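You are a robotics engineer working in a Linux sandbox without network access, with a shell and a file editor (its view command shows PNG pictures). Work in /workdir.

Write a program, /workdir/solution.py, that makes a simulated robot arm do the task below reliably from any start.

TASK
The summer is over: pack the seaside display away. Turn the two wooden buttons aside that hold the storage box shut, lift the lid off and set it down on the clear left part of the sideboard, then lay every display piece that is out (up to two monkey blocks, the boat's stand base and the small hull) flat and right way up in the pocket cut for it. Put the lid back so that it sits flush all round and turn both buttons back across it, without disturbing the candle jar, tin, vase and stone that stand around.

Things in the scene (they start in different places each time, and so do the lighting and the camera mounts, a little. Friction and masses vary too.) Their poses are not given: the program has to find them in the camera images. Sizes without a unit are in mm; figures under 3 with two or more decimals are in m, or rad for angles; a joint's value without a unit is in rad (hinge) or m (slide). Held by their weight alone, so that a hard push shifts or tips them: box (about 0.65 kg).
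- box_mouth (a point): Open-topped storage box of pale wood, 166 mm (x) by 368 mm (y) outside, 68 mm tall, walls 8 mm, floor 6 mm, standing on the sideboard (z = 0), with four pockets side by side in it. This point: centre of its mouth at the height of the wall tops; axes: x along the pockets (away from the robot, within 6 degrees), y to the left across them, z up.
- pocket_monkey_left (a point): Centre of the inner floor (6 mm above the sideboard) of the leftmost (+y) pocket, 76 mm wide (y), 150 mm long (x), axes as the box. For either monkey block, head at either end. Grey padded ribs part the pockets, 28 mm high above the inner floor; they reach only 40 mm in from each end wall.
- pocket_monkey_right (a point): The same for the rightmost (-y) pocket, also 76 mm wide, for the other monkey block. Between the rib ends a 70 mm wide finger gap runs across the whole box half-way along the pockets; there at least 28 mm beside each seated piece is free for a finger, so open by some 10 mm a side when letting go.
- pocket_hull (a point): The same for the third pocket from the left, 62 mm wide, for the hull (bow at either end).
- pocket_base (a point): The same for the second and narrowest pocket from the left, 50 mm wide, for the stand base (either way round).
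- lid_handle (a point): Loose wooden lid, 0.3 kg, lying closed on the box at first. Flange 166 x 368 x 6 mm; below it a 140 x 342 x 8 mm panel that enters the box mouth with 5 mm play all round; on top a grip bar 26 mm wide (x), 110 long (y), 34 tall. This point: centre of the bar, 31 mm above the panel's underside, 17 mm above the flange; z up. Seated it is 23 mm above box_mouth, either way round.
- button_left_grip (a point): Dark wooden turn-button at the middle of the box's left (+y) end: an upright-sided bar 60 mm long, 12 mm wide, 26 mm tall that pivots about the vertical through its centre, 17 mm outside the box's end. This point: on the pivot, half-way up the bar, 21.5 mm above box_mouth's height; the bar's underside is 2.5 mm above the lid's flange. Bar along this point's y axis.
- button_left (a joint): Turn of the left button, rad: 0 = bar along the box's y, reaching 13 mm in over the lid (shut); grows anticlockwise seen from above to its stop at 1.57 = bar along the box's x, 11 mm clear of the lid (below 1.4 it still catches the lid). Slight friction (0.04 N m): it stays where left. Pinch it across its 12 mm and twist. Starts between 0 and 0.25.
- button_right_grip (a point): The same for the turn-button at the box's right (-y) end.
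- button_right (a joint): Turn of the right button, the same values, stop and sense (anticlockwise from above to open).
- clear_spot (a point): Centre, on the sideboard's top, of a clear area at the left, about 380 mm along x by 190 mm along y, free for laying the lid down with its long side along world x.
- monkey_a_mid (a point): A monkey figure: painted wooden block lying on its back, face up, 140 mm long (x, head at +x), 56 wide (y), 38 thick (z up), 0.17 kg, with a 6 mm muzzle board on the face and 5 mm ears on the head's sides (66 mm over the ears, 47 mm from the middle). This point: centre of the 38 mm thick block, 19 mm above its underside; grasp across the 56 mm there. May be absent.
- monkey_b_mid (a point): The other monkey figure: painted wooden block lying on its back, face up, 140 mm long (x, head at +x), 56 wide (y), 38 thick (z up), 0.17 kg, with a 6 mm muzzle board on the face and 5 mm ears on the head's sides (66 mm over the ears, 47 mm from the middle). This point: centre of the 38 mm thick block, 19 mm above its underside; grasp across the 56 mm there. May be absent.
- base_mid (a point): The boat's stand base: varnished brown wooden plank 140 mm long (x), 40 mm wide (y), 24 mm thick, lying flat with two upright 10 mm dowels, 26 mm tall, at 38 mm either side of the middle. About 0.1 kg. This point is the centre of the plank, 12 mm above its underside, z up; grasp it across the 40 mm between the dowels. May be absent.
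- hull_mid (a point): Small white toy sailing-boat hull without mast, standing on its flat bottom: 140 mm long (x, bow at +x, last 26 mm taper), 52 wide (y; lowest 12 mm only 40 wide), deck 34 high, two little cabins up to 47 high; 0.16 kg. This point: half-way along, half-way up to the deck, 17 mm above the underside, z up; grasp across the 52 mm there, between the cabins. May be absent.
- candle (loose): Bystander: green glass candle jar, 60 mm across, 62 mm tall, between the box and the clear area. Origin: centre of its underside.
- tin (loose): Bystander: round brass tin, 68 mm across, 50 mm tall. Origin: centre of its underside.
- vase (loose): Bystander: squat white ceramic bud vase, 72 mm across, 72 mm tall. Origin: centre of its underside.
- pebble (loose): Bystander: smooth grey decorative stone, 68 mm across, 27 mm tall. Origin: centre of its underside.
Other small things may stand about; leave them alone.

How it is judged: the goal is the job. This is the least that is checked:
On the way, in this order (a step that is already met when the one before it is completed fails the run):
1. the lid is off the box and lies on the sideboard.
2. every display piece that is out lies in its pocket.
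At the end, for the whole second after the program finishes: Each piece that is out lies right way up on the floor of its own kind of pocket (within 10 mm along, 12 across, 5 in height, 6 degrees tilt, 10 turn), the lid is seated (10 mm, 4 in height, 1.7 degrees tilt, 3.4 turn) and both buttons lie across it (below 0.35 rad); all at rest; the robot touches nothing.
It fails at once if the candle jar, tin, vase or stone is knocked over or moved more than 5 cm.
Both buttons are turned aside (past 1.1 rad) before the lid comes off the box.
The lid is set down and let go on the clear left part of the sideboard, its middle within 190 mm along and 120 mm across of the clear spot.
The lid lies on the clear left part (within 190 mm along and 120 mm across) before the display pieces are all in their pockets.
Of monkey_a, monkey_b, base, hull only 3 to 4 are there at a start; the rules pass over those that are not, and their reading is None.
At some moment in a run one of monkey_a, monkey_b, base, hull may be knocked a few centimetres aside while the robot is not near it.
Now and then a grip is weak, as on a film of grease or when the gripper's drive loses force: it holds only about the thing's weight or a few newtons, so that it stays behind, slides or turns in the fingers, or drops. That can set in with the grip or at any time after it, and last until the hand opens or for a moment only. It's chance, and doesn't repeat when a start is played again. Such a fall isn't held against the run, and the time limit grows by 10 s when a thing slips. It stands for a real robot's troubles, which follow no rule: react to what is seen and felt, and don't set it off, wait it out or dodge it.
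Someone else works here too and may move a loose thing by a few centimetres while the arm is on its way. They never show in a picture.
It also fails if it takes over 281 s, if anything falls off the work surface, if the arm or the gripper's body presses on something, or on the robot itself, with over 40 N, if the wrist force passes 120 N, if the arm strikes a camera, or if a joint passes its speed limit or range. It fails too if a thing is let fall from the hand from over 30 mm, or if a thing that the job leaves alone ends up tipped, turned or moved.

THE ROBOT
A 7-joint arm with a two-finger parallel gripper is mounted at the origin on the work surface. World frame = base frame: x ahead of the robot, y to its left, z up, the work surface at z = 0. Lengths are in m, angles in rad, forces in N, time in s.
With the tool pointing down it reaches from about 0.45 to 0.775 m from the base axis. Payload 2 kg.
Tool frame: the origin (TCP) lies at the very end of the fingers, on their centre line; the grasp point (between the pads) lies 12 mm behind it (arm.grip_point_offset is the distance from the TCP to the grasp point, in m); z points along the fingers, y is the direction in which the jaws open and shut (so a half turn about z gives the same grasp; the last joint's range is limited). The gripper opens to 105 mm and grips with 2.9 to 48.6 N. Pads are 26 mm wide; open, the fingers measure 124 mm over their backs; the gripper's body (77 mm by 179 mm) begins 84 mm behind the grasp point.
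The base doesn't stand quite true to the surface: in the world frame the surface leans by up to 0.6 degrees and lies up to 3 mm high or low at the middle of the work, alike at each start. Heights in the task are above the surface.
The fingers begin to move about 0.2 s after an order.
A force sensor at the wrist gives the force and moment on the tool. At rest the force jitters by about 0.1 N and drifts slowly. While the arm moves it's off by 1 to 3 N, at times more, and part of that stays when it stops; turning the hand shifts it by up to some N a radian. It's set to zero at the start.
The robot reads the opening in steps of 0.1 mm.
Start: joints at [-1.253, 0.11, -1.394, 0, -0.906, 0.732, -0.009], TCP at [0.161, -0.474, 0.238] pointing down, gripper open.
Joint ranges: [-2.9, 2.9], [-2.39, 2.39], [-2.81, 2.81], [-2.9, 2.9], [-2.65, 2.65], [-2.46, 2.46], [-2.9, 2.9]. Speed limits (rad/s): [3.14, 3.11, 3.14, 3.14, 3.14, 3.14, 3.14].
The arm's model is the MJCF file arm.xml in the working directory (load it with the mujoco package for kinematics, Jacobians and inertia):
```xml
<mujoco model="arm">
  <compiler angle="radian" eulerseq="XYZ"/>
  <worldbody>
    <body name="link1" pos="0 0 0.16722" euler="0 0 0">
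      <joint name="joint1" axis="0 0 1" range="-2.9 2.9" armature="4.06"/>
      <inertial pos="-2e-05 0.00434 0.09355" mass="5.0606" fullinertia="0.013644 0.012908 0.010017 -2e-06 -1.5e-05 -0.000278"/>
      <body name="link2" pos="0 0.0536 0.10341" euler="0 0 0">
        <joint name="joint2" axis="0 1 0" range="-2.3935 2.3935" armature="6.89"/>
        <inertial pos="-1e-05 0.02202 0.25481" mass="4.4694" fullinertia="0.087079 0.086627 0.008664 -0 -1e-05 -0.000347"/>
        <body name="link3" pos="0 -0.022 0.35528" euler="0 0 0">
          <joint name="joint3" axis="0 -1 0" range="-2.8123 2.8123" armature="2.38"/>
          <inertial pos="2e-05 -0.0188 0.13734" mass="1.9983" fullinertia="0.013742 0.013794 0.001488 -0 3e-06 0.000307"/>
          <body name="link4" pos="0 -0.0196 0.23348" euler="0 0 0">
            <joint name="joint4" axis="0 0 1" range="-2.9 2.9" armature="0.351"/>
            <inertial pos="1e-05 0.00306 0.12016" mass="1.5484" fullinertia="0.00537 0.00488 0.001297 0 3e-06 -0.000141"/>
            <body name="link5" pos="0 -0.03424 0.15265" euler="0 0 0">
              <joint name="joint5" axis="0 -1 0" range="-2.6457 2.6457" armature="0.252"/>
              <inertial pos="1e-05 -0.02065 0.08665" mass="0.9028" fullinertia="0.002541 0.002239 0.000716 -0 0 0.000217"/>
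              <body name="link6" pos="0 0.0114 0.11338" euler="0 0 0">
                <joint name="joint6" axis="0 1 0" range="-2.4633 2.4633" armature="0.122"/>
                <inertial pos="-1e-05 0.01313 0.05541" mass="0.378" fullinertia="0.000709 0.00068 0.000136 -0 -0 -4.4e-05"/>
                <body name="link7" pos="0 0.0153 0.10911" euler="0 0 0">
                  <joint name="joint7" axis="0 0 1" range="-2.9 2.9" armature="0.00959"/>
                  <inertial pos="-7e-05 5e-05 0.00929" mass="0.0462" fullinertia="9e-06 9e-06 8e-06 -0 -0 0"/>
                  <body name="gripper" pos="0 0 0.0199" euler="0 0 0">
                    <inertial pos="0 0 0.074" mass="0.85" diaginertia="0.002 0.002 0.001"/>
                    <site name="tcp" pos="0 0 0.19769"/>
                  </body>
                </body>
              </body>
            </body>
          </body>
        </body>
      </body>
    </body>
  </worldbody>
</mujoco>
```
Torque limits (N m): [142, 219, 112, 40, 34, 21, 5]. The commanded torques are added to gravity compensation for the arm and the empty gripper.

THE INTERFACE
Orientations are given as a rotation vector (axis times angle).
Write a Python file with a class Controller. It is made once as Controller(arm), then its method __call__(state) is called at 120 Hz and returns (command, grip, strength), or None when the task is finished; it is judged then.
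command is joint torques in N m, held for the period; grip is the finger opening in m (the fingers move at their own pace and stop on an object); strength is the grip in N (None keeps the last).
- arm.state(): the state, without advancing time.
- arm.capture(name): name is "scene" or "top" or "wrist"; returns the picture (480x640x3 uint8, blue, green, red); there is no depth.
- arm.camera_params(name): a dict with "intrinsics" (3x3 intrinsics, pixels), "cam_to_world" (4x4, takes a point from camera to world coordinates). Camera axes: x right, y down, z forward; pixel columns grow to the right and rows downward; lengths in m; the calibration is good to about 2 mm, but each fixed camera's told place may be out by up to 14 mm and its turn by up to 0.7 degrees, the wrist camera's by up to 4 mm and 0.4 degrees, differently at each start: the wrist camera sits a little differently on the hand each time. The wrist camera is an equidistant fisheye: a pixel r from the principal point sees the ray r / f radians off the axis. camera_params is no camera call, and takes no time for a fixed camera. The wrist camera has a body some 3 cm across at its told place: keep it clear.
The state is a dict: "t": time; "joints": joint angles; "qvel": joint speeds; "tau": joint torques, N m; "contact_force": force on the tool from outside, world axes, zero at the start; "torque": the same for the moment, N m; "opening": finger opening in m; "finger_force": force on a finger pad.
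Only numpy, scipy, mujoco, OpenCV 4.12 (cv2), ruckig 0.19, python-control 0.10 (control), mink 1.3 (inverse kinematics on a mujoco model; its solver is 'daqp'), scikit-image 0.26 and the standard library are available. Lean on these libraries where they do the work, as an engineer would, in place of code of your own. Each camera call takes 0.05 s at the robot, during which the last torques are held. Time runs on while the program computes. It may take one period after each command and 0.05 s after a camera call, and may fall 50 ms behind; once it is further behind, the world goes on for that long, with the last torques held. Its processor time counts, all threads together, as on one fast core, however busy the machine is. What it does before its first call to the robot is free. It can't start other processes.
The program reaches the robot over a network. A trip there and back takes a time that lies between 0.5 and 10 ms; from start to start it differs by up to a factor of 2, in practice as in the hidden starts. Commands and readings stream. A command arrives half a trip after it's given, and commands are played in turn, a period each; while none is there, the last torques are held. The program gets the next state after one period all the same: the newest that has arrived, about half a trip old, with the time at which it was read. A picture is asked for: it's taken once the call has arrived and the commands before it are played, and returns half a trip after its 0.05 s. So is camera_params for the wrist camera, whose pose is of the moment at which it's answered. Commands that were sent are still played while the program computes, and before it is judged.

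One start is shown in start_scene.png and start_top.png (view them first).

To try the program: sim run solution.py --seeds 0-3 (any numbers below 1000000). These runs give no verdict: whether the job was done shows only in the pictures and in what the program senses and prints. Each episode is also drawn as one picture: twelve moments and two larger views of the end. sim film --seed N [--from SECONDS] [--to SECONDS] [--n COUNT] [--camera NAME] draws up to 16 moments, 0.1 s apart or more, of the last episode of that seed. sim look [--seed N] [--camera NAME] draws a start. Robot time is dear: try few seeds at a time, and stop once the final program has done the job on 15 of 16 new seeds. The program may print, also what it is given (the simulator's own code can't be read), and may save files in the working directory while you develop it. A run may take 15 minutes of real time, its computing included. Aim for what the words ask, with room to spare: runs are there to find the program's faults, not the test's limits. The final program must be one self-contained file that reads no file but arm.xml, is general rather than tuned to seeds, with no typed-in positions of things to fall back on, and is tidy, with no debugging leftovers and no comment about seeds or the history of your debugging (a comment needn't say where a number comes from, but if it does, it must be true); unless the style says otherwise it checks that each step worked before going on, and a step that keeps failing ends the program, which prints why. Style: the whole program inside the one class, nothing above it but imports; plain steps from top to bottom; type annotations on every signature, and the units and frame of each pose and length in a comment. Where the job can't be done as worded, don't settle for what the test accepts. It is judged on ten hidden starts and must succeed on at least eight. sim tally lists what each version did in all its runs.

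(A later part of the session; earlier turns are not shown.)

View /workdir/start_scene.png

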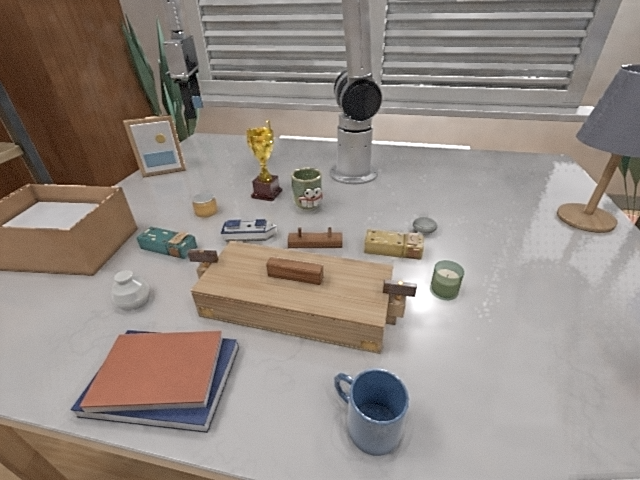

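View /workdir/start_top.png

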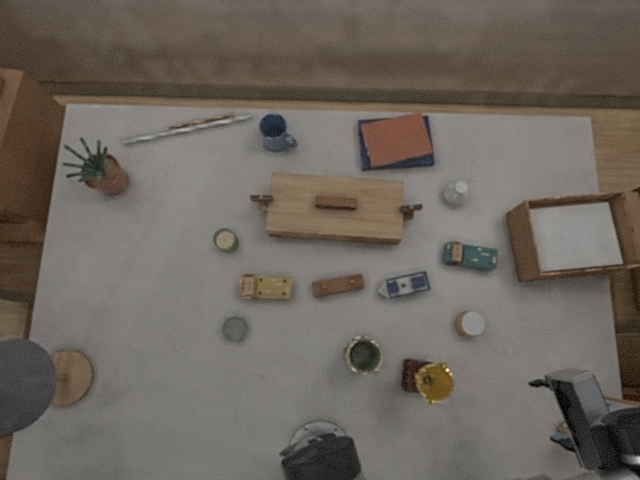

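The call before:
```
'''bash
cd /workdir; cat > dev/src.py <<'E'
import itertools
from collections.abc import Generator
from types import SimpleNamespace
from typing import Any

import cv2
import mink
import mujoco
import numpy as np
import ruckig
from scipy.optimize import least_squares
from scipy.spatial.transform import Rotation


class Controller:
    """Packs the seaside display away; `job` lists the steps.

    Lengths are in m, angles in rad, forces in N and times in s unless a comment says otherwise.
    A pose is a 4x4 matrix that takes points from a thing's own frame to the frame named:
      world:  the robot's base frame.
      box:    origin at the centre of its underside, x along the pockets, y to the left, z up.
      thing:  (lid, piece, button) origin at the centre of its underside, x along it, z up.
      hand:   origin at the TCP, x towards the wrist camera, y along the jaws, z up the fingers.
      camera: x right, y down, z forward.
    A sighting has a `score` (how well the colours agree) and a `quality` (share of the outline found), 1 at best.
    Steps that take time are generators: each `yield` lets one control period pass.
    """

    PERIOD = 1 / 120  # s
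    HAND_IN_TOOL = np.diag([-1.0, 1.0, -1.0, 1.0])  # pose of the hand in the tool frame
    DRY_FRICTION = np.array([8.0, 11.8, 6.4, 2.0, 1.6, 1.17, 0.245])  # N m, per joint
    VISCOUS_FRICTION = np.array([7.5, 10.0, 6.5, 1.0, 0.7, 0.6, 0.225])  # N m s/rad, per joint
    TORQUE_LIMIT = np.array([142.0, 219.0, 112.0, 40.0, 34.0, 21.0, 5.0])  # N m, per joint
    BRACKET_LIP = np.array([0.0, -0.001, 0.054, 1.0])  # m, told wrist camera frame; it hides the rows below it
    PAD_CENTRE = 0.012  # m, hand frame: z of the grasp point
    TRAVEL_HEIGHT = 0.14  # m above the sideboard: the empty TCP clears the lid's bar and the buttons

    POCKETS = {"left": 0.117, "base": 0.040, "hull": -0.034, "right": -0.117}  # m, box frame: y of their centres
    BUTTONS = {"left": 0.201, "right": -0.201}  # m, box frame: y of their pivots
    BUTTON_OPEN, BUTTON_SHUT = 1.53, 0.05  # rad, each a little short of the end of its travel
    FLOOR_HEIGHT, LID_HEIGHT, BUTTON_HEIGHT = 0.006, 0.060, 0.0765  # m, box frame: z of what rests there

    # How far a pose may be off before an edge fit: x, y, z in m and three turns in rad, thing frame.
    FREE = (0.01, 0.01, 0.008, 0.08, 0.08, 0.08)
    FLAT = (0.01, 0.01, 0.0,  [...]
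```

            steady = yield from self.carry(self.along_box(self.raised(origin, clear), -0.15 - x))
        if steady and from_front:
            lined_up = self.along_box(self.raised(self.target(thing, place), clear), -0.17)  # thing in the world
            steady = (yield from self.carry(lined_up)) and (yield from self.check_hold(thing, 0.011))
            clear += 2 * self.distance(thing.in_hand, thing.as_gripped)  # if it has slid, it may droop as well

        for _ in range(2):
            steady = steady and (yield from self.carry(self.raised(self.target(thing, place), clear)))
            steady = steady and (yield from self.check_hold(thing, 0.011))
            if steady and (thing is self.lid or self.follow_box(self.box, [self.latest_view])):
                goal = self.target(thing, place)  # thing in the world
                yield from self.carry(self.raised(goal, clear))
                if (yield from self.lower(thing, goal, 0.005 if place == "box" else 0.015)):
                    yield from self.let_go(thing, goal)
                    return True

        # A thing that sits well in the fingers goes back to free space; any other goes straight down.
        if steady and (yield from self.carry(self.raised(self.hand() @ thing.in_hand, 0.135))):
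            if (yield from self.check_hold(thing, 0.011)):
                yield from self.carry(self.raised(self.reachable(thing, thing.home), 0.135))  # m above the sideboard
        yield from self.put_down(thing)
        return False

    def check_hold(self, thing: SimpleNamespace, allowed: float) -> Generator[None, None, bool]:
        """See how the thing sits in the fingers; False if it is gone or has slid by more than `allowed` (m)."""
        if not self.holding():
            return False
        view = yield from self.capture()
        expected = view.hand @ thing.as_gripped  # thing in the world
        along = 0.0003 if thing is self.lid else 0.003  # m, thing frame: x; the lid's ends are out of sight
        pose, quality, _ = self.fit(thing, [view], expected, (along, 0.001, 0.005, 0.005, 0.05, 0.01))  # world
        slip = np.linalg.inv(expected) @ pose  # thing in the frame it had when gripped
        slid = max(2 * abs(slip[0, 3]), -slip[2, 3], slip[2, 3] - 0.002, 0.07 * abs(slip[2, 0]))  # m, weighted
        self.note("hold", thing.name, quality, slip, self.state["opening"], self.state["finger_force"])
        if not self.holding() or quality < 0.6 or slid > allowed:
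            return False
        thing.in_hand = thing.as_gripped @ slip if slid > 0.003 else thing.as_gripped  # thing in the hand frame
        return True

    def lower(self, thing: SimpleNamespace, goal: np.ndarray, allowed: float) -> Generator[None, None, bool]:
        """Lower the held thing by feel; True if it comes down to within `allowed` (m) of a pose (world)."""
        if (yield from self.carry(self.pose(z=0.012) @ goal, speed=0.05, press=4.0)):  # m above it, world
            yield from self.carry(self.pose(z=-0.004) @ goal, speed=0.015, press=3.0)  # m below it, world
        self.note("down", self.height(self.hand() @ thing.in_hand) - self.height(goal))
        return self.holding() and self.height(self.hand() @ thing.in_hand) - self.height(goal) < allowed

    def put_down(self, thing: SimpleNamespace) -> Generator[None, None, None]:
        """Set a thing down on whatever is below it, if it is still in the fingers, ready for a fresh grasp."""
        spot = self.levelled(thing, self.hand() @ thing.in_hand)  # thing in the world
        if not self.holding():
            yield from self.close(0.0)  # they may yet catch it by a narrower part
        if self.state["opening"] > 0.004 and not (yield from self.lower(thing, spot, 0.005)):
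            self.strength = 3.0  # N: a light pinch lets it swing flat as it goes down
            yield from self.wait(0.4)
            yield from self.carry(spot, speed=0.03, press=5.0)
        yield from self.let_go(thing, spot)

    def let_go(self, thing: SimpleNamespace, pose: np.ndarray) -> Generator[None, None, None]:
        """Open the fingers and keep the pose (world) at which to look for the thing."""
        self.held, thing.pose, self.strength = None, pose, 25.0
        yield from self.open(thing.width + 0.016)

    def holding(self) -> bool:
        """Whether the fingers are still kept apart by the full width of the thing they took."""
        return self.held is not None and self.state["opening"] > self.held.width - 0.006

    # ------------------------------------------------------------------ where things go

    def target(self, thing: SimpleNamespace, place: str) -> np.ndarray:
        """Pose in the world that a thing is to have at a place."""
        if place == "sideboard":
            goal = self.lid.home
        elif place == "box":
            goal = self.box.pose @ self.pose(z=self.LID_HEIGHT, rz=np.pi / 2)
        else:
            goal = self.box.pose @ self.pose(y=self.POCKETS[place], z=self.FLOOR_HEIGHT)
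        return self.reachable(thing, goal) if self.held else goal

    def reachable(self, thing: SimpleNamespace, pose: np.ndarray) -> np.ndarray:
        """A held thing's pose (world), turned end for end if the last joint would near its limit or have far to go."""
        camera_side = (pose @ np.linalg.inv(thing.in_hand))[:2, 0]  # direction in the world
        liked = pose[:2, 3] / np.linalg.norm(pose[:2, 3]) + 0.5 * self.hand_goal()[:2, 0]  # direction in the world
        return pose if camera_side @ liked > 0 else pose @ self.pose(rz=np.pi)

    def lies_at(self, thing: SimpleNamespace, place: str) -> bool:
        """Whether the thing was last seen lying flat at a place."""
        error = np.linalg.inv(self.alike(self.target(thing, place), thing.pose)) @ thing.pose  # in the goal's frame
        limits = {"sideboard": (0.06, 0.04, 0.002, 0.4), "box": (0.007, 0.007, 0.002, 0.04)}  # x, y, z in m; rad
        limit = limits.get(place, (0.008, 0.0105, 0.002, 0.14))
        return bool(thing.flat and (np.abs([*error[:3, 3], self.yaw(error)]) < limit).all())

    def grasp(self, thing: SimpleNamespace) -> np.ndarray:
        """Hand pose in the world for gripping a thing: camera over its foot end if the last joint allows."""
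        pose = thing.pose @ thing.grasp_point  # world
        yaw, *tilts = Rotation.from_matrix(pose[:3, :3]).as_euler("ZYX")  # rad
        pose[:3, :3] = Rotation.from_euler("ZYX", [yaw, *np.clip(tilts, -0.45, 0.45)]).as_matrix()
        pose = pose @ self.pose(z=-self.PAD_CENTRE)
        bearing = np.arctan2(pose[1, 3], pose[0, 3])  # rad, world
        return pose @ self.pose(rz=np.pi) if np.cos(yaw - bearing) < 0.75 else pose

    def lookout(self, thing: SimpleNamespace) -> np.ndarray:
        """Hand pose in the world from which the wrist camera sees all of a thing."""
        above = self.raised(self.grasp(thing), self.height(thing.pose) + 0.2)  # hand in the world
        if thing is self.lid:  # it only fits across the picture
            above = above @ self.pose(z=0.02, rz=np.pi / 2)
            above = self.alike(above, self.pose(rz=np.arctan2(above[1, 3], above[0, 3])))
        return above @ self.pose(x=-0.105)  # m, hand frame

    def over_box(self, pose: np.ndarray) -> bool:
        """Whether a pose's (world) origin is within the box's outline."""
        return bool((np.abs(self.in_box(pose)[:2, 3]) < (0.083, 0.184)).all())  # m, box frame

    def levelled(self, thing: SimpleNamespace, pose: np.ndarray) -> np.ndarray:
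        """The pose (world) that a thing has there if it rests flat, on the sideboard or in the box."""
        return self.raised(pose, thing.seat if self.over_box(pose) else 0.0)

    def rests_flat(self, thing: SimpleNamespace, pose: np.ndarray) -> bool:
        """Whether at this pose (world) neither the thing's ends nor its sides are off the floor under it."""
        up = (np.linalg.inv(self.levelled(thing, pose)) @ pose)[2]  # turns a point (thing frame) into its height
        gap = abs(up[3]) + np.abs(up[:2] * thing.blocks[0, :2, 0]).max()  # m
        return bool(up[2] > 0 and gap < (0.0045 if thing is self.lid else 0.008))

    def along_box(self, pose: np.ndarray, shift: float) -> np.ndarray:
        """The pose (world) shifted along the box's x (m)."""
        return self.pose(*(shift * self.box.pose[:3, 0])) @ pose

    def raised(self, pose: np.ndarray, height: float) -> np.ndarray:
        """The pose (world) made level and moved to a height (m) above the sideboard."""
        local = self.in_box(pose)  # box frame
        return self.box.pose @ self.pose(*local[:2, 3], height, rz=self.yaw(local))

    def height(self, pose: np.ndarray) -> float:
        """Height (m) of a pose's (world) origin above the sideboard."""
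        return float(self.in_box(pose)[2, 3])

    def in_box(self, pose: np.ndarray) -> np.ndarray:
        """A pose in the world, given in the box frame."""
        return np.linalg.inv(self.box.pose) @ pose

    # ------------------------------------------------------------------ motion

    def travel(self, hand: np.ndarray) -> Generator[None, None, None]:
        """Take the empty hand to a pose (world), passing over whatever stands in between."""
        here = self.hand_goal()  # world
        if self.height(here) < self.TRAVEL_HEIGHT - 0.005:
            yield from self.move(here @ self.pose(z=self.TRAVEL_HEIGHT - self.height(here)))
        above = hand @ self.pose(z=max(self.TRAVEL_HEIGHT - self.height(hand), 0.0))  # world
        if not (yield from self.move(above)):
            raise RuntimeError("the hand ran into something")
        yield from self.move(hand, speed=0.12, press=5.0)

    def carry(self, pose: np.ndarray, speed: float = 0.3, press: float = 8.0) -> Generator[None, None, bool]:
        """Move the held thing straight to a pose (world) at a speed (m/s); False if it is stopped or lost."""
        return (yield from self.move(pose @ np.linalg.inv(self.held.in_hand), speed, press))

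    def move(self, hand: np.ndarray, speed: float = 0.3, press: float | None = None) -> Generator[None, None, bool]:
        """Move the hand straight to a pose (world) at a speed (m/s); False if it had to stop short.

        It stops if it meets a hard push or loses what it holds; with `press` (N) given, also if it is pushed up
        by that much or nudged from the side.
        """
        self.path.control_interface = ruckig.ControlInterface.Position
        self.path.target_position = self.coordinates(hand)
        self.path.max_velocity = [speed] * 3 + [1.4, 0.6, 0.6]  # m/s, rad/s
        self.path.max_acceleration = [1.0] * 3 + [4.0, 2.0, 2.0]
        self.path.max_jerk = [8.0] * 3 + [30.0, 15.0, 15.0]
        unloaded, was_holding, arrived = self.load.copy(), self.holding(), True
        while self.planner.update(self.path, self.step) == ruckig.Result.Working:
            self.step.pass_to_input(self.path)
            yield
            push = self.load - unloaded  # N and N m, world axes
            touched = press is not None and (push[2] > press or np.hypot(*push[3:5]) > 1.0)
            if arrived and (touched or np.linalg.norm(push[:3]) > 20.0 or (was_holding and not self.holding())):
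                self.note("STOP", push, self.state["opening"])
                arrived, self.path.control_interface = False, ruckig.ControlInterface.Velocity
                self.path.max_acceleration = [3.0] * 3 + [10.0, 5.0, 5.0]
                self.path.max_jerk = [200.0] * 6
        self.step.pass_to_input(self.path)
        return arrived

    def close(self, width: float) -> Generator[None, None, bool]:
        """Close the fingers; True if they stop on something about `width` (m) wide."""
        yield from self.settle()
        self.grip = 0.0
        yield from self.wait(0.35)
        for _ in range(15):
            before = self.state["opening"]  # m
            yield from self.wait(0.1)
            if abs(self.state["opening"] - before) < 0.0002:
                break
        self.note("closed", self.state["opening"], self.state["finger_force"])
        return abs(self.state["opening"] - width) < 0.004

    def open(self, width: float) -> Generator[None, None, None]:
        """Open the fingers to a width (m), or for a second if something is in their way."""
        self.grip = width
        for _ in range(120):
            yield
            if self.state["opening"] > width - 0.003:
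                return

    def settle(self) -> Generator[None, None, None]:
        """Wait until the arm has come to rest."""
        yield from self.wait(0.12)
        for _ in range(60):
            if np.abs(self.state["qvel"]).max() < 0.01:
                return
            yield

    def wait(self, duration: float) -> Generator[None, None, None]:
        """Let some time (s) pass."""
        for _ in range(round(duration / self.PERIOD)):
            yield

    def hand(self) -> np.ndarray:
        """Measured pose of the hand in the world."""
        self.data.qpos[:] = self.state["joints"]
        mujoco.mj_kinematics(self.robot, self.data)
        tool = np.eye(4)  # world
        tool[:3, :3], tool[:3, 3] = self.data.site_xmat[0].reshape(3, 3), self.data.site_xpos[0]
        return tool @ self.HAND_IN_TOOL

    def hand_goal(self) -> np.ndarray:
        """Commanded pose of the hand in the world."""
        x, y, z, yaw, tilt_x, tilt_y = self.path.current_position  # m and rad, world
        return self.pose(x, y, z, tilt_x, tilt_y) @ self.pose(rz=yaw)

    def coordinates(self, hand: np.ndarray) -> list[float]:
        """A hand pose (world), drawn in to within reach, as x, y, z (m), yaw and tilts about x and y (rad)."""
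        bearing = np.arctan2(hand[1, 3], hand[0, 3])  # rad, world
        yaw = bearing + (self.yaw(hand) - bearing + np.pi) % (2 * np.pi) - np.pi  # rad, within the last joint's range
        tilt = Rotation.from_matrix((hand @ self.pose(rz=-yaw))[:3, :3]).as_rotvec()  # rad, world
        wrist = hand[:3, 3] + 0.327 * hand[:3, 2] - (0, 0, 0.271)  # m, world axes: from the second joint to the sixth
        excess = max(np.hypot(*wrist[:2]) - np.sqrt(0.79 ** 2 - wrist[2] ** 2), 0.0)  # m beyond an easy reach
        radius = max(np.hypot(*hand[:2, 3]) - excess, 0.3)  # m from the base axis
        return [radius * np.cos(bearing), radius * np.sin(bearing), hand[2, 3], yaw, *tilt[:2]]

    def servo(self) -> np.ndarray:
        """Joint torques (N m) that follow the commanded hand pose: PID on the arm's inertia, plus its friction."""
        self.tool_task.set_target(mink.SE3.from_matrix(self.hand_goal() @ self.HAND_IN_TOOL))
        before, speed_before = self.joints.q.copy(), self.joint_speed  # rad, rad/s
        self.joint_speed = mink.solve_ik(self.joints, [self.tool_task, self.posture_task], self.PERIOD, "daqp",
                                         limits=self.joint_limits)
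        self.joints.integrate_inplace(self.joint_speed, self.PERIOD)
        if self.resting:
            return np.zeros(7)
        error = before - speed_before * self.PERIOD - self.state["joints"]  # rad; the reading is a little old
        self.data.qpos[:], self.data.qvel[:] = self.state["joints"], self.joint_speed
        mujoco.mj_forward(self.robot, self.data)
        spring, damper = np.zeros(7), np.zeros(7)  # N m
        acceleration = (self.joint_speed - speed_before) / self.PERIOD  # rad/s^2
        mujoco.mj_mulM(self.robot, self.data, spring, 24.0 ** 2 * error)
        mujoco.mj_mulM(self.robot, self.data, damper, acceleration + 36.0 * (speed_before - self.state["qvel"]))
        spring[6] += 5.0 * error[6]
        self.integral = np.clip(self.integral + 3.0 * self.PERIOD * spring, -self.DRY_FRICTION, self.DRY_FRICTION)
        sliding = np.tanh((self.joint_speed + 12.0 * error) / (0.006 * np.array([1, 1, 1, 2, 2, 2, 3])))
        friction = 0.9 * self.DRY_FRICTION * sliding + self.VISCOUS_FRICTION * self.joint_speed
        torque = spring + damper + self.integral + friction + self.data.qfrc_bias
        return np.clip(torque, -self.TORQUE_LIMIT, self.TORQUE_LIMIT)

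    # ------------------------------------------------------------------ pictures

    def capture(self, camera: str = "wrist") -> Generator[None, None, SimpleNamespace]:
        """Take a picture with the arm at rest; the joints' friction holds it still while that is worked on."""
        yield from self.settle()
        self.resting = True
        yield from self.wait(2 * self.PERIOD)
        picture = self.arm.capture(camera)
        told = self.arm.camera_params(camera)
        self.state, self.resting = self.arm.state(), False
        self.latest_view = self.make_view(camera, picture, told, self.hand())
        return self.latest_view

    def make_view(self, camera: str, picture: np.ndarray, told: dict[str, np.ndarray],
                  hand: np.ndarray) -> SimpleNamespace:
        """A picture with its camera's pose and the hand's (both world), edge features and colour maps."""
        view = SimpleNamespace(fisheye=camera == "wrist", focal=told["intrinsics"][0, 0], hand=hand,
                               centre=told["intrinsics"][:2, 2], pose=told["cam_to_world"], rows=476)
        if view.fisheye and self.mount_error is None:
            view.rows = 195  # clear of the bracket however the camera sits
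        elif view.fisheye:
            view.pose = view.pose @ self.mount_error
            view.rows = int(self.project(view, np.linalg.solve(self.mount_error, self.BRACKET_LIP)[:3])[1]) - 6
        image = cv2.GaussianBlur(picture[:view.rows + 4].astype(np.float32), (0, 0), 0.7)
        blue, green, red = cv2.split(image)
        view.features = cv2.merge([(blue + green + red) / 6, 1.5 * (red - green), 1.5 * (green - blue)])

        if camera not in self.white:  # what is grey in a camera's first picture is mostly sideboard
            _, saturation, value = cv2.split(cv2.cvtColor(image, cv2.COLOR_BGR2HSV))
            self.white[camera] = np.median(image[(saturation < 0.2) & (value > 70)], axis=0)
        view.hsv = cv2.cvtColor(image / self.white[camera], cv2.COLOR_BGR2HSV)
        hue, saturation, value = cv2.split(view.hsv)
        maps = {paint: self.band(hue, low, high, 4) * self.band(saturation, least, 2, 0.08)
                for paint, (low, high, least) in self.PAINTS.items()}
        maps["brown"] *= self.band(saturation * (1 - hue / 60), 0.18, 2, 0.05)  # redder than the pale wood
        maps["dark"] = self.band(value, -1, 0.65, 0.2) * self.band(saturation, 0.1, 2, 0.08)
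        maps["white"] = self.band(saturation, -1, 0.2, 0.08)
        view.colours = np.stack([maps[colour] for colour in self.COLOURS])
        return view

    @staticmethod
    def band(values: np.ndarray, low: float, high: float, softness: float) -> np.ndarray:
        """1 between two bounds and 0 beyond them, with soft flanks."""
        return np.clip(np.minimum(values - low, high - values) / softness + 0.5, 0, 1)

    @staticmethod
    def project(view: SimpleNamespace, points: np.ndarray) -> np.ndarray:
        """Pixels (column, row) of points given in m in the camera frame."""
        if view.fisheye:
            radius = np.hypot(points[..., 0], points[..., 1]) + 1e-9  # m from the optical axis
            scale = np.arctan2(radius, points[..., 2]) / radius
        else:
            scale = 1 / points[..., 2]
        return points[..., :2] * (scale * view.focal)[..., None] + view.centre

    @staticmethod
    def rays(view: SimpleNamespace, pixels: np.ndarray) -> np.ndarray:
        """Directions in the world along which pixels (column, row) look."""
        plane = (pixels - view.centre) / view.focal
        radius = np.linalg.norm(plane, axis=1) + 1e-9
        depth = radius / np.tan(radius) if view.fisheye else np.ones(len(plane))
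        return np.column_stack([plane, depth]) @ view.pose[:3, :3].T

    def sample(self, view: SimpleNamespace, image: np.ndarray, points: np.ndarray) -> np.ndarray:
        """What an image of a view shows at a grid of points (m, world)."""
        pixels = self.project(view, (points - view.pose[:3, 3]) @ view.pose[:3, :3])
        return cv2.remap(image, pixels.astype(np.float32), None, cv2.INTER_LINEAR)

    def in_sight(self, thing: SimpleNamespace, view: SimpleNamespace, pose: np.ndarray) -> bool:
        """Whether all of a thing at a pose (world) lies in the open part of a picture."""
        relative = np.linalg.inv(view.pose) @ pose  # thing in the camera frame
        pixels = self.project(view, thing.edges[:, 0] @ relative[:3, :3].T + relative[:3, 3])
        return bool(((pixels > 4) & (pixels < (635, view.rows))).all())

    # ------------------------------------------------------------------ search by colour

    def search(self, thing: SimpleNamespace, views: list[SimpleNamespace], around: np.ndarray | None = None,
               tumbled: bool = False) -> tuple[np.ndarray, float, float]:
        """Find a thing, lying flat unless `tumbled`, near a pose (world) if one is given.

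        Guesses climb the colour score by shrinking random steps; the best few are then fitted to the edges.
        Returns the pose (world), its score and its quality.
        """
        poses = self.guesses(thing, views[0], around, tumbled)  # world
        if not len(poses):
            return np.eye(4), 0.0, 0.0
        scores = self.agreement(thing, views, poses)
        spread = np.array([0.015, 0.012, 0.008 * tumbled, 0.15 * tumbled, 0.15 * tumbled, 0.15])  # m, rad; thing frame
        for stage, survivors in enumerate((50, 40, 30, 20, 15, 12, 10, 8, 8, 8, 8)):
            best = self.best_distinct(poses, scores, survivors, 0.008)
            steps = self.random.normal(size=(len(best), 16, 6)) * spread * 0.8 ** stage
            steps[:, 0] = 0
            trials = (best[:, None] @ self.poses(steps.reshape(-1, 6)).reshape(-1, 16, 4, 4)).reshape(-1, 4, 4)
            scores = self.agreement(thing, views, trials) * self.plausible(thing, trials[:, :3, 3], around)
            winners = 16 * np.arange(len(best)) + scores.reshape(-1, 16).argmax(1)
            poses, scores = trials[winners], scores[winners]

        fits = []
        middle = (thing.blocks[:, 0, 0].min() + thing.blocks[:, 0, 1].max()) / 2  # m, thing frame: x
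        contenders = scores >= scores.max() - 0.25
        for rough in self.best_distinct(poses[contenders], scores[contenders], 3, 0.015):  # world
            rough = rough if tumbled else self.levelled(thing, rough)
            for start in (rough, rough @ self.pose(x=2 * middle, rz=np.pi)):
                pose, quality, _ = self.fit(thing, views, start, self.FREE if tumbled else self.FLAT)
                fits.append((pose, float(self.agreement(thing, views, pose[None])[0]), quality))
        return fits[np.argmax([score + quality for _, score, quality in fits])]

    def guesses(self, thing: SimpleNamespace, view: SimpleNamespace, around: np.ndarray | None,
                tumbled: bool) -> np.ndarray:
        """Random poses (world) that put a thing where a picture shows its colour, or near a given pose (world)."""
        count = 1500
        rays = self.rays(view, np.argwhere(view.colours[thing.colours[0], :view.rows] > 0.5)[:, ::-1])
        lifts = self.random.choice((0.0, thing.seat), len(rays))  # m above the sideboard
        lifts += tumbled * self.random.uniform(0, 0.05, len(rays))
        rise = self.box.pose[2, 3] + lifts + 0.7 * thing.height - view.pose[2, 3]  # m, world: z from the camera
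        spots = view.pose[:3, 3] + rays * (rise / rays[:, 2])[:, None]  # m, world
        spots = spots[self.plausible(thing, spots, around)]
        poses = np.tile(np.eye(4), (count if len(spots) else 0, 1, 1))  # world
        if len(spots):
            turns = np.column_stack([self.random.uniform(-np.pi, np.pi, count),
                                     self.random.normal(0, 0.3 * tumbled, (count, 2))])  # rad: yaw, pitch, roll
            poses[:, :3, :3] = self.box.pose[:3, :3] @ Rotation.from_euler("ZYX", turns).as_matrix()
            anchors = self.random.choice(thing.points[(thing.colours == thing.colours[0]) & (thing.areas > 0)], count)
            anchors[:, 2] = 0.7 * thing.height  # m, thing frame: the point that is taken to lie at the spot
            poses[:, :3, 3] = self.random.choice(spots, count) - np.einsum("pij,pj->pi", poses[:, :3, :3], anchors)
        if around is None:
            return poses
        shifts = self.poses(self.random.normal(size=(count // 2, 6)) * (0.04, 0.04, 0, 0, 0, 0.1))  # thing frame
        return np.concatenate([poses, (around if tumbled else self.levelled(thing, around)) @ shifts])

    def plausible(self, thing: SimpleNamespace, spots: np.ndarray, around: np.ndarray | None) -> np.ndarray:
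        """Which spots (m, world) a thing may be at: ahead, within reach, and near a pose (world) if one is given."""
        reach = np.hypot(spots[:, 0], spots[:, 1])  # m from the base axis
        keep = (reach > (0.36 if around is None else 0.3)) & (reach < 0.79) & (spots[:, 0] > 0.2)
        if around is not None:
            keep &= np.linalg.norm(spots[:, :2] - around[:2, 3], axis=1) < 0.25
        if thing.name == "base":  # the lid's bar looks just like it
            on_lid = (spots - self.lid.pose[:3, 3]) @ self.lid.pose[:3, :2]  # m, lid frame: x, y
            keep &= (np.abs(on_lid) > (0.16, 0.08)).any(1)
        return keep

    def agreement(self, thing: SimpleNamespace, views: list[SimpleNamespace], poses: np.ndarray,
                  unseen: float = 0.15) -> np.ndarray:
        """Score of each pose (world): how much of the thing shows its colours, less how much of its surround does.

        Parts of the thing outside the picture count as `unseen`.
        """
        total = np.zeros(len(poses))
        for view in views:
            relative = (np.linalg.inv(view.pose) @ poses).astype(np.float32)  # thing in the camera frame
            turn = relative[:, :3, :3].transpose(0, 2, 1)
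            points = thing.points @ turn + relative[:, None, :3, 3]  # m, camera frame
            facing = -np.einsum("psc,psc->ps", thing.normals @ turn, points) / np.linalg.norm(points, axis=2)
            column, row = np.rint(self.project(view, points)).astype(int).transpose(2, 0, 1)
            inside = (column >= 0) & (column < 640) & (row >= 0) & (row < view.rows)
            shown = view.colours[thing.colours, row.clip(0, view.rows - 1), column.clip(0, 639)]
            seen = np.where(inside, shown, unseen)
            main = facing.clip(0) * thing.areas * (thing.colours == thing.colours[0])
            trim = facing.clip(0) * thing.areas - main
            share = (main * seen).sum(1) / (main.sum(1) + 1e-9)
            total += share * (0.7 + 0.3 * ((trim * seen).sum(1) + 1e-9) / (trim.sum(1) + 1e-9))
            total -= (inside * shown)[:, thing.areas == 0].mean(1)
        return total / len(views)

    @staticmethod
    def best_distinct(poses: np.ndarray, scores: np.ndarray, count: int, apart: float) -> np.ndarray:
        """The best-scoring poses (world) that differ by `apart` (m) at a point 50 mm along their x or z."""
        marks = np.hstack([poses[:, :3, 3] + 0.05 * poses[:, :3, axis] for axis in (0, 2)])  # m, world
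        left, chosen = np.argsort(-scores), []
        while len(left) and len(chosen) < count:
            chosen.append(left[0])
            left = left[np.abs(marks[left] - marks[left[0]]).max(1) > apart]
        return poses[chosen]

    # ------------------------------------------------------------------ fit to edges

    def fit(self, thing: SimpleNamespace, views: list[SimpleNamespace], start: np.ndarray, spread: tuple[float, ...],
            mount_spread: tuple[float, ...] = (), reach: float = 8.0) -> tuple[np.ndarray, float, np.ndarray]:
        """Refine a pose (world) on the pictures' edges, looking for them about `reach` px away at first.

        `spread` says how far off it may be (3 x m, 3 x rad; thing frame), `mount_spread` the same for the camera
        on its mount (camera frame). Returns the pose (world), its quality and the camera's pose in its told frame.
        """
        scale = np.array(spread + mount_spread)
        to_cameras = [np.linalg.inv(view.pose) for view in views]  # the world in each camera's frame
        pivot, from_pivot = start @ thing.grasp_point, np.linalg.inv(thing.grasp_point)  # world, grasp point's frame

        def unpack(guess: np.ndarray) -> tuple[np.ndarray, np.ndarray]:
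            """The thing's pose in the world and the camera's in its told frame."""
            steps = self.poses((guess * scale).reshape(-1, 6))
            return pivot @ steps[0] @ from_pivot, steps[1] if mount_spread else np.eye(4)

        def relatives(guess: np.ndarray) -> list[np.ndarray]:
            """The thing's pose in each camera's frame."""
            pose, mount = unpack(guess)
            return [np.linalg.solve(mount, to_camera @ pose) for to_camera in to_cameras]

        def residuals(guess: np.ndarray, matches: list[SimpleNamespace], soft: float) -> np.ndarray:
            """Distances (px) to the matched edges, levelling off beyond `soft` (px), and from the start."""
            errors = np.concatenate([
                ((self.project(view, match.points @ pose[:3, :3].T + pose[:3, 3]) - match.pixels) * match.across).sum(1)
                * match.weights for view, match, pose in zip(views, matches, relatives(guess))])
            return np.concatenate([np.sign(errors) * soft * np.sqrt(np.log1p((errors / soft) ** 2)), guess])

        guess = np.zeros(len(scale))
        for window in [size for size in (10, 8, 5, 3, 2) if size <= reach]:  # px
            matches = [self.match_edges(thing, view, pose, window, creases=True)
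                       for view, pose in zip(views, relatives(guess))]
            guess = least_squares(residuals, guess, args=(matches, window / 3), xtol=1e-3, ftol=1e-3, max_nfev=12).x
        pose, mount = unpack(guess)
        corrected = [SimpleNamespace(**vars(view) | {"pose": view.pose @ mount}) for view in views]
        return pose, self.edges_found(thing, corrected, pose), mount

    def edges_found(self, thing: SimpleNamespace, views: list[SimpleNamespace], pose: np.ndarray) -> float:
        """Quality of a pose (world): the share of the outline that the pictures show there, ends and sides alike."""
        matches = [self.match_edges(thing, view, np.linalg.inv(view.pose) @ pose, 1.5) for view in views]
        found = np.concatenate([match.weights * np.clip(2.2 - np.abs(match.offsets), 0, 1) for match in matches])
        axes = np.concatenate([match.axes for match in matches])
        shares = [found[axes == axis].mean() for axis in (0, 1) if (axes == axis).sum() >= 8]
        return float(np.mean(shares)) if shares else 0.0

    def match_edges(self, thing: SimpleNamespace, view: SimpleNamespace, relative: np.ndarray, reach: float,
                    creases: bool = False) -> SimpleNamespace:
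        """Pair the outline of a thing (pose in the camera frame) with picture edges about `reach` px away at most.

        With `creases`, the edges between two visible faces take part too.
        """
        turn, shift = relative[:3, :3], relative[:3, 3]  # m, camera frame
        points, tangents = thing.edges[:, 0], thing.edges[:, 1]  # m, thing frame
        sight = -turn.T @ shift - points  # m, thing frame: from each point to the camera
        distance = np.linalg.norm(sight, axis=1)  # m
        faces = np.einsum("nfc,nc->nf", thing.edges[:, 2:], sight) * view.focal / distance[:, None] ** 2  # px wide
        keep = (faces.prod(1) < 0) | (creases & (faces.min(1) > 2.5))
        crossings = (thing.blocks + (1e-4, -1e-4) - points[:, None, :, None]) / sight[:, None, :, None]
        enter, leave = crossings.min(3).max(2), crossings.max(3).min(2)
        keep &= ~((leave > enter) & (leave > 0)).any(1)  # not hidden by one of its own blocks
        pixels = self.project(view, points @ turn.T + shift)
        along = self.project(view, (points + 1e-3 * tangents) @ turn.T + shift) - pixels  # px per mm
        length = np.linalg.norm(along, axis=1)
        keep &= length > 0.4e-3 * view.focal / distance  # not seen end on
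        keep &= ((pixels > 4) & (pixels < (635, view.rows))).all(1)
        pixels, along = pixels[keep], along[keep] / length[keep, None]
        across = along[:, ::-1] * (1, -1)
        match = SimpleNamespace(points=points[keep], pixels=pixels, across=across, axes=tangents[keep].argmax(1),
                                weights=np.zeros(0), offsets=np.zeros(0))
        if not keep.any():
            return match

        steps = np.arange(-int(2 * reach) - 3, int(2 * reach) + 4)  # px across the edge
        lines = pixels[:, None] + steps[:, None] * across[:, None]
        profile = np.mean([cv2.remap(view.features, (lines + side * along[:, None]).astype(np.float32), None,
                                     cv2.INTER_LINEAR, borderMode=cv2.BORDER_REPLICATE) for side in (-2, 0, 2)], 0)
        brightness = 2 * profile[:, :, :1].mean(1) + 12
        slope = np.linalg.norm(profile[:, 2:] - profile[:, :-2], axis=2) / brightness
        before, peak, after, steps = slope[:, :-2], slope[:, 1:-1], slope[:, 2:], steps[2:-2]
        merit = peak * np.exp(-0.5 * (steps / reach) ** 2) * ((peak >= before) & (peak > after))
        best = np.arange(len(pixels)), merit.argmax(1)
        curvature = np.minimum(before[best] - 2 * peak[best] + after[best], -1e-6)
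        match.offsets = steps[best[1]] + np.clip(0.5 * (before[best] - after[best]) / curvature, -0.5, 0.5)  # px
        match.pixels = pixels + match.offsets[:, None] * across
        match.weights = np.clip((peak[best] - 0.025) / 0.055, 0, 1) * (merit[best] > 0)
        return match

    # ------------------------------------------------------------------ what things look like

    def describe_things(self) -> None:
        """Shapes as blocks: x from, to, y from, to, z from, to (mm, thing frame) and colour, the main one first.

        Rounded blocks are drawn a little small, as their outlines appear.
        """
        lid = [(-184, 184, -83, 83, 8, 14, "wood"), (-55, 55, -13, 13, 14, 46, "wood")]
        closed_box = [(-83, 83, -184, 184, 0, 74, "wood"), (-13, 13, -55, 55, 74, 106, "wood")]
        walls = [(-83, -75, -184, 184, 0, 68, "wood"), (75, 83, -184, 184, 0, 68, "wood"),
                 (-75, 75, -184, -176, 0, 68, "wood"), (-75, 75, 176, 184, 0, 68, "wood")]
        ribs = [(x, x + 40, *across, 0, 34, None) for x in (-75, 35)
                for across in ((155, 176), (65, 79), (-3, 15), (-79, -65), (-176, -155))]
        monkey, muzzle = (-69.3, 69.7, -27.8, 27.8, 4, 35), (30.4, 55.2, -23.3, 23.3, 35, 43, "wood")
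        base = [(-70, 70, -20, 20, 0, 24, "brown"), (-43, -33, -5, 5, 24, 50, "brown"),
                (33, 43, -5, 5, 24, 50, "brown")]
        hull = [(-70, 44, -26, 26, 31, 34, "blue"), (-65.5, 40, -22, 22, 34, 34.4, "white"),
                (-70, 44, -25, 25, 12, 31, "white"), (-58, -22, -15, 15, 45, 47, "blue"),
                (17, 43, -15, 15, 42, 44, "blue")]

        self.closed_box = self.model("box", closed_box)
        self.box = self.model("box", [*walls, *ribs, (-75, 75, -176, 176, 0, 7, None)])
        self.box.pose = np.eye(4)  # world; until the box is found this only stands for the sideboard's plane
        self.button = self.model("button", [(-30, 30, -6, 6, 0, 25, "dark")])
        self.lid = self.model("lid", lid, 0.026, (0.0, 0.034), self.LID_HEIGHT)
        self.pieces = [
            self.model("teal monkey", [(*monkey, "teal"), muzzle], 0.056, (0.001, 0.025), self.FLOOR_HEIGHT),
            self.model("yellow monkey", [(*monkey, "yellow"), muzzle], 0.056, (0.001, 0.025), self.FLOOR_HEIGHT),
            self.model("base", base, 0.040, (0.0, 0.017), self.FLOOR_HEIGHT),
            self.model("hull", hull, 0.052, (-0.005, 0.024), self.FLOOR_HEIGHT)]

    def model(self, name: str, blocks: list[tuple], width: float = 0.0, grasp_at: tuple[float, float] = (0.0, 0.0),
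              seat: float = 0.0) -> SimpleNamespace:
        """A thing with sample points on its edges and faces, and room for what is known about its pose.

        `width` (m) is what the jaws close on, `grasp_at` the grasp point's x and z (m, thing frame), and `seat`
        the z (m, box frame) at which it rests in or on the box.
        """
        bounds = np.array([block[:6] for block in blocks]).reshape(-1, 3, 2) / 1000  # m, thing frame
        colours = [self.COLOURS.index(block[6]) if block[6] else None for block in blocks]
        samples = self.face_samples(bounds, colours)
        return SimpleNamespace(
            name=name, pocket=name, width=width, seat=seat, grasp_point=self.pose(x=grasp_at[0], z=grasp_at[1]),
            blocks=bounds, top=bounds[0, 2, 1], height=bounds[:, 2, 1].max(),  # m, thing frame
            edges=self.edge_samples(bounds), points=samples[:, :3], normals=samples[:, 3:6], areas=samples[:, 6],
            colours=samples[:, 7].astype(int), flat=True, blocked=False,
            pose=None, home=None,  # world: where it was last seen, and a free place for it on the sideboard
            as_gripped=None, in_hand=None)  # hand frame: as it was taken, and as last seen

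    @staticmethod
    def edge_samples(bounds: np.ndarray) -> np.ndarray:
        """Every 4 mm along the blocks' edges: point, direction, and the two faces' normals times their widths.

        Blocks and samples are in m, thing frame.
        """
        axes, samples = np.eye(3), []
        for block, a, side_b, side_c in itertools.product(bounds, range(3), (0, 1), (0, 1)):
            b, c, size = (a + 1) % 3, (a + 2) % 3, block[:, 1] - block[:, 0]
            for position in np.arange(block[a, 0] + 0.003, block[a, 1] - 0.002, 0.004) if size[a] > 0.011 else ():
                samples.append([position * axes[a] + block[b, side_b] * axes[b] + block[c, side_c] * axes[c], axes[a],
                                (2 * side_b - 1) * size[c] * axes[b], (2 * side_c - 1) * size[b] * axes[c]])
        return np.array(samples)

    @staticmethod
    def face_samples(bounds: np.ndarray, colours: list[int | None]) -> np.ndarray:
        """Rows of point, normal, area and colour over the blocks' open faces, then a ring of no area round them.

        Blocks and samples are in m, thing frame.
        """
        axes, samples = np.eye(3), []
        low, high = bounds[:, :, 0].min(0), bounds[:, :, 1].max(0)
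        spacing = np.sqrt(np.prod((high - low)[:2]) / 70)
        for (block, colour), a, side in itertools.product(zip(bounds, colours), range(3), (0, 1)):
            b, c, normal = (a + 1) % 3, (a + 2) % 3, (2 * side - 1) * axes[a]
            counts = np.maximum(np.rint((block[:, 1] - block[:, 0]) / spacing), 1).astype(int)
            cell = (block[:, 1] - block[:, 0]) / counts
            for i, j in itertools.product(range(counts[b]), range(counts[c])):
                point = block[:, 0] + cell * (side * counts[a] * axes[a] + (i + 0.5) * axes[b] + (j + 0.5) * axes[c])
                probes = (point + np.arange(0.0002, 0.02, 0.001)[:, None] * normal)[:, None]
                covered = ((probes > bounds[:, :, 0]) & (probes < bounds[:, :, 1])).all(2).any()
                if colour is not None and not covered:
                    samples.append([*point, *normal, cell[b] * cell[c], colour])
        for (a, b), side in itertools.product(((0, 1), (1, 0)), (-1, 1)):
            for position in np.arange(low[b] + spacing / 2, high[b], spacing):
                point = np.append((low + high)[:2] / 2, bounds[0, 2, 1])
                point[a], point[b] = point[a] + side * ((high - low)[a] / 2 + 0.009), position
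                samples.append([*point, *(side * axes[a]), 0.0, colours[0]])
        return np.array(samples, np.float32)

    # ------------------------------------------------------------------ poses

    @staticmethod
    def poses(steps: np.ndarray) -> np.ndarray:
        """Poses from rows of a shift (m) and a rotation vector (rad)."""
        poses = np.tile(np.eye(4), (len(steps), 1, 1))
        poses[:, :3, :3], poses[:, :3, 3] = Rotation.from_rotvec(steps[:, 3:]).as_matrix(), steps[:, :3]
        return poses

    def pose(self, x: float = 0, y: float = 0, z: float = 0, rx: float = 0, ry: float = 0, rz: float = 0) -> np.ndarray:
        """One pose from a shift (m) and a rotation vector (rad)."""
        return self.poses(np.array([[x, y, z, rx, ry, rz]], float))[0]

    def alike(self, pose: np.ndarray, other: np.ndarray) -> np.ndarray:
        """The pose, or the same turned end for end, whichever points more like the other (same frame)."""
        return pose if pose[:3, 0] @ other[:3, 0] > 0 else pose @ self.pose(rz=np.pi)

    @staticmethod
    def yaw(pose: np.ndarray) -> float:
        """Turn (rad) of a pose about its frame's z, its tilt left aside."""
        return float(np.arctan2(pose[1, 0] - pose[0, 1], pose[0, 0] + pose[1, 1]))

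    @staticmethod
    def distance(first: np.ndarray, second: np.ndarray) -> float:
        """Distance (m) between the origins of two poses in one frame."""
        return float(np.linalg.norm(first[:3, 3] - second[:3, 3]))
E
cat > dev/edit12.py <<'E'
from ed import *
rep('''            elif place != "sideboard":
                yield from self.locate_box(self.box if thing is not self.lid else None)
''','''            elif thing is not self.lid or (place == "box" and self.distance(thing.pose, self.box.pose) > 0.3):
                yield from self.locate_box(self.box)  # it may have been pushed; a lid near it would hide it
''')
rep("        self.held = None  # the thing in the fingers\n","        self.latest_view = None\n        self.held = None  # the thing in the fingers\n")
save()
E
python dev/edit12.py; cat > dev/build.sh <<'E'
grep -v '^ *self\.note(' dev/src.py > solution.py
cat dev/src.py dev/wrap.py $1 > dev/run.py
mv data/r_* data/old/ 2>/dev/null
E
cat > dev/block.py <<'E'
    # put the first two pieces against the box wall and the candle
    def deliver(s,th,place):
        if not hasattr(s,'did'): s.did=[]
        if th is s.lid or th.name in s.did or len(s.did)>=2: return (yield from super().deliver(th,place))
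        s.did.append(th.name); first=len(s.did)==1
        y=s.in_box(th.pose)[1,3]; y=np.clip(y,-.12,.12)
        G=s.alike(s.box.pose@s.pose(-.083-th.width/2-.03,y,0,rz=np.pi/2+(0 if first else .03)),th.pose)
        yield from s.carry(s.raised(th.pose,.06)); yield from s.carry(s.raised(G,.06)); yield from s.lower(th,G,.01); yield from s.let_go(th,G)
        H=s.raised(s.hand(),.012); yield from s.travel(s.along_box(H,-th.width/2-.016)@s.pose(z=.05)); yield from s.close(0.)
        yield from s.move(s.along_box(H,-th.width/2-.016)); yield from s.move(s.along_box(H,-th.width/2-.0095+.024),speed=.03); yield from s.move(s.along_box(H,-th.width/2-.016))
        s.note('BLOCKED SETUP'); return False
E
sh dev/build.sh dev/block.py; sim run dev/run.py --seeds 8; python dev/sum.py
```

```text
seed 8: ran (214.35 s, 7.82 s of it while the program computed)
  peaks (forces smoothed over 0.04 s; joint_speed as a share of its limit): {'wrist_N': 32.28, 'joint_speed': 0.57}; upsets: ['hull knocked at 16.1 s', 'monkey_b was moved 16 mm at 45.0 s']
  printed:
    034_136
    Packed away and buttoned shut after 213 s.
seed 8 drawn, picture: /workdir/pics/film_26_8.png
1 run
== data/r_034_136.txt
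9.0 #4 calibration 0.61 0.89 [1.4 -0.7 0.2|-0.2 -0.1 0.0] [646.7 4.3 -2.0|3.3 0.0 -0.2] [649.4 -4.3 0.0|3.0 0.0 0.0]
9.0 #4 clear 0.46 0.45 0.0500
46.2 #18 pick yellow monkey 0.0357 [-0.0 0.0 0.0|-0.0 0.0 0.0]
47.8 #19 track yellow monkey 0.57 0.66 [-197.6 161.3 0.0|89.9 0.0 0.0]
47.8 #19 search yellow monkey 0.87 0.98 [-197.6 175.5 -0.0|90.0 0.0 0.0]
56.0 #21 down 0.0032
59.6 #21 closed 0.0004 0.0000
61.8 #21 BLOCKED SETUP
64.5 #22 box search 0.78 0.96 [-0.3 -0.0 0.0|-0.0 0.0 -0.0]
66.5 #23 track yellow monkey 0.23 0.37 [-139.1 119.5 0.0|90.1 0.0 0.0]
66.5 #23 search yellow monkey 0.88 0.99 [-116.8 119.5 0.0|90.1 0.0 0.0]
69.8 #25 STOP [-3.095 -0.712 14.837 -0.072  0.03  -0.014] 0.0680
69.9 #25 STOP [  5.274   0.962 -21.61    0.146  -0.303   0.026] 0.0679
73.5 #28 pick yellow monkey 0.79 [0.1 0.0 0.0|0.0 0.0 -0.0]
74.0 #28 STOP [-3.439 -0.316 15.067 -0.081  0.059 -0.023] 0.0680
74.0 #28 drag [0.148 0.556] [-0.006 -0.     0.   ]
74.1 #28 STOP [  5.475   0.812 -22.193   0.156  -0.304   0.031] 0.0679
76.3 #28 closed 0.0004 0.0000
78.1 #28 STOP [-0.762  0.026  6.062 -0.065  0.221  0.   ] 0.0004
78.4 #28   dragging 7.02 0.0394
78.7 #28   dragging 8.77 0.0394
79.0 #28   dragging 11.69 0.0394
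79.3 #28   dragging 13.99 0.0394
79.7 #28   dragging 14.38 0.0394
80.0 #28   dragging 14.75 0.0394
81.7 #29 track yellow monkey 0.0602 0.38 [-118.1 119.6 0.0|90.1 0.0 0.0]
81.7 #29 search yellow monkey 0.89 0.98 [-152.8 119.5 0.0|90.0 0.0 0.0]
98.5 #37 track base 0.66 1.00 [-208.7 -19.4 -0.0|71.0 0.0 0.0]
110.2 #39 closed 0.0004 0.0000
112.4 #39 BLOCKED SETUP
115.0 #40 box search 0.78 0.96 [-0.1 -0.1 0.0|-0.0 0.0 -0.0]
117.5 #41 track base 0.09 0.53 [-121.9 -19.0 0.0|93.1 0.0 0.0]
117.5 #41 search base 0.81 0.96 [-109.0 -18.5 0.0|-87.8 0.0 0.0]
119.8 #43   tumbled 0.71 0.92 [-105.7 -17.8 1.4|92.1 -2.9 -8.8]
123.1 #44 STOP [-2.36   0.214 11.861  0.074  0.136  0.016] 0.0519
123.2 #44 STOP [  4.951  -0.158 -22.177  -0.089  -0.428  -0.013] 0.0519
127.2 #47 STOP [-3.106  0.466 14.018  0.165  0.244  0.028] 0.0519
127.3 #47 drag [0.165 0.603] [-0.006 -0.001  0.   ]
127.4 #47 STOP [  5.362  -0.176 -22.336  -0.095  -0.493  -0.022] 0.0519
129.6 #47 closed 0.0004 0.0000
131.6 #47 STOP [-0.639 -0.003  6.402 -0.012  0.187 -0.003] 0.0004
131.9 #47   dragging 7.64 0.0254
132.3 #47   dragging 9.78 0.0254
132.6 #47   dragging 12.43 0.0254
132.9 #47   dragging 14.90 0.0254
133.2 #47   dragging 14.84 0.0254
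133.5 #47   dragging 15.07 0.0254
135.3 #48 track base -0.23 0.40 [-104.7 -18.5 0.0|91.8 0.0 0.0]
135.3 #48 search base 0.57 1.00 [-144.9 -20.1 0.0|92.1 0.0 0.0]
149.8 #54 track base 0.67 0.80 [0.1 40.0 6.0|180.0 0.0 0.0]
150.7 #55   flat 0.82 0.92 [-0.1 40.1 6.0|179.9 0.0 0.0] [-0.9 41.0 4.8|-179.8 -2.1 -2.1]
152.9 #56 track hull 0.36 0.25 [-230.2 -210.6 -0.0|71.1 0.0 0.0]
152.9 #56 search hull 0.92 1.00 [-212.7 -147.3 -0.0|70.8 0.0 0.0]
159.4 #59 STOP [-0.324  0.521 -0.453  0.05   0.061  0.006] 0.0458
160.0 #59 closed 0.0004 0.0000
163.4 #60 box search 0.90 0.96 [-0.1 -0.0 0.0|0.0 0.0 -0.0]
181.4 #69 box search 0.88 0.95 [-0.0 -0.0 0.0|0.0 0.0 0.0]
181.4 #69 inspect base 0.75 [0.3 40.3 6.0|179.9 0.0 0.0]
187.2 #72 pick lid 0.71 [-0.0 -0.0 0.0|0.0 0.0 -0.0]
199.7 #77   box 0.70 0.96 [-0.3 0.2 0.0|-0.0 0.0 0.0]
213.0 #80 button left 0.96 [-0.7 0.4 0.0|3.9 0.0 0.0]
```

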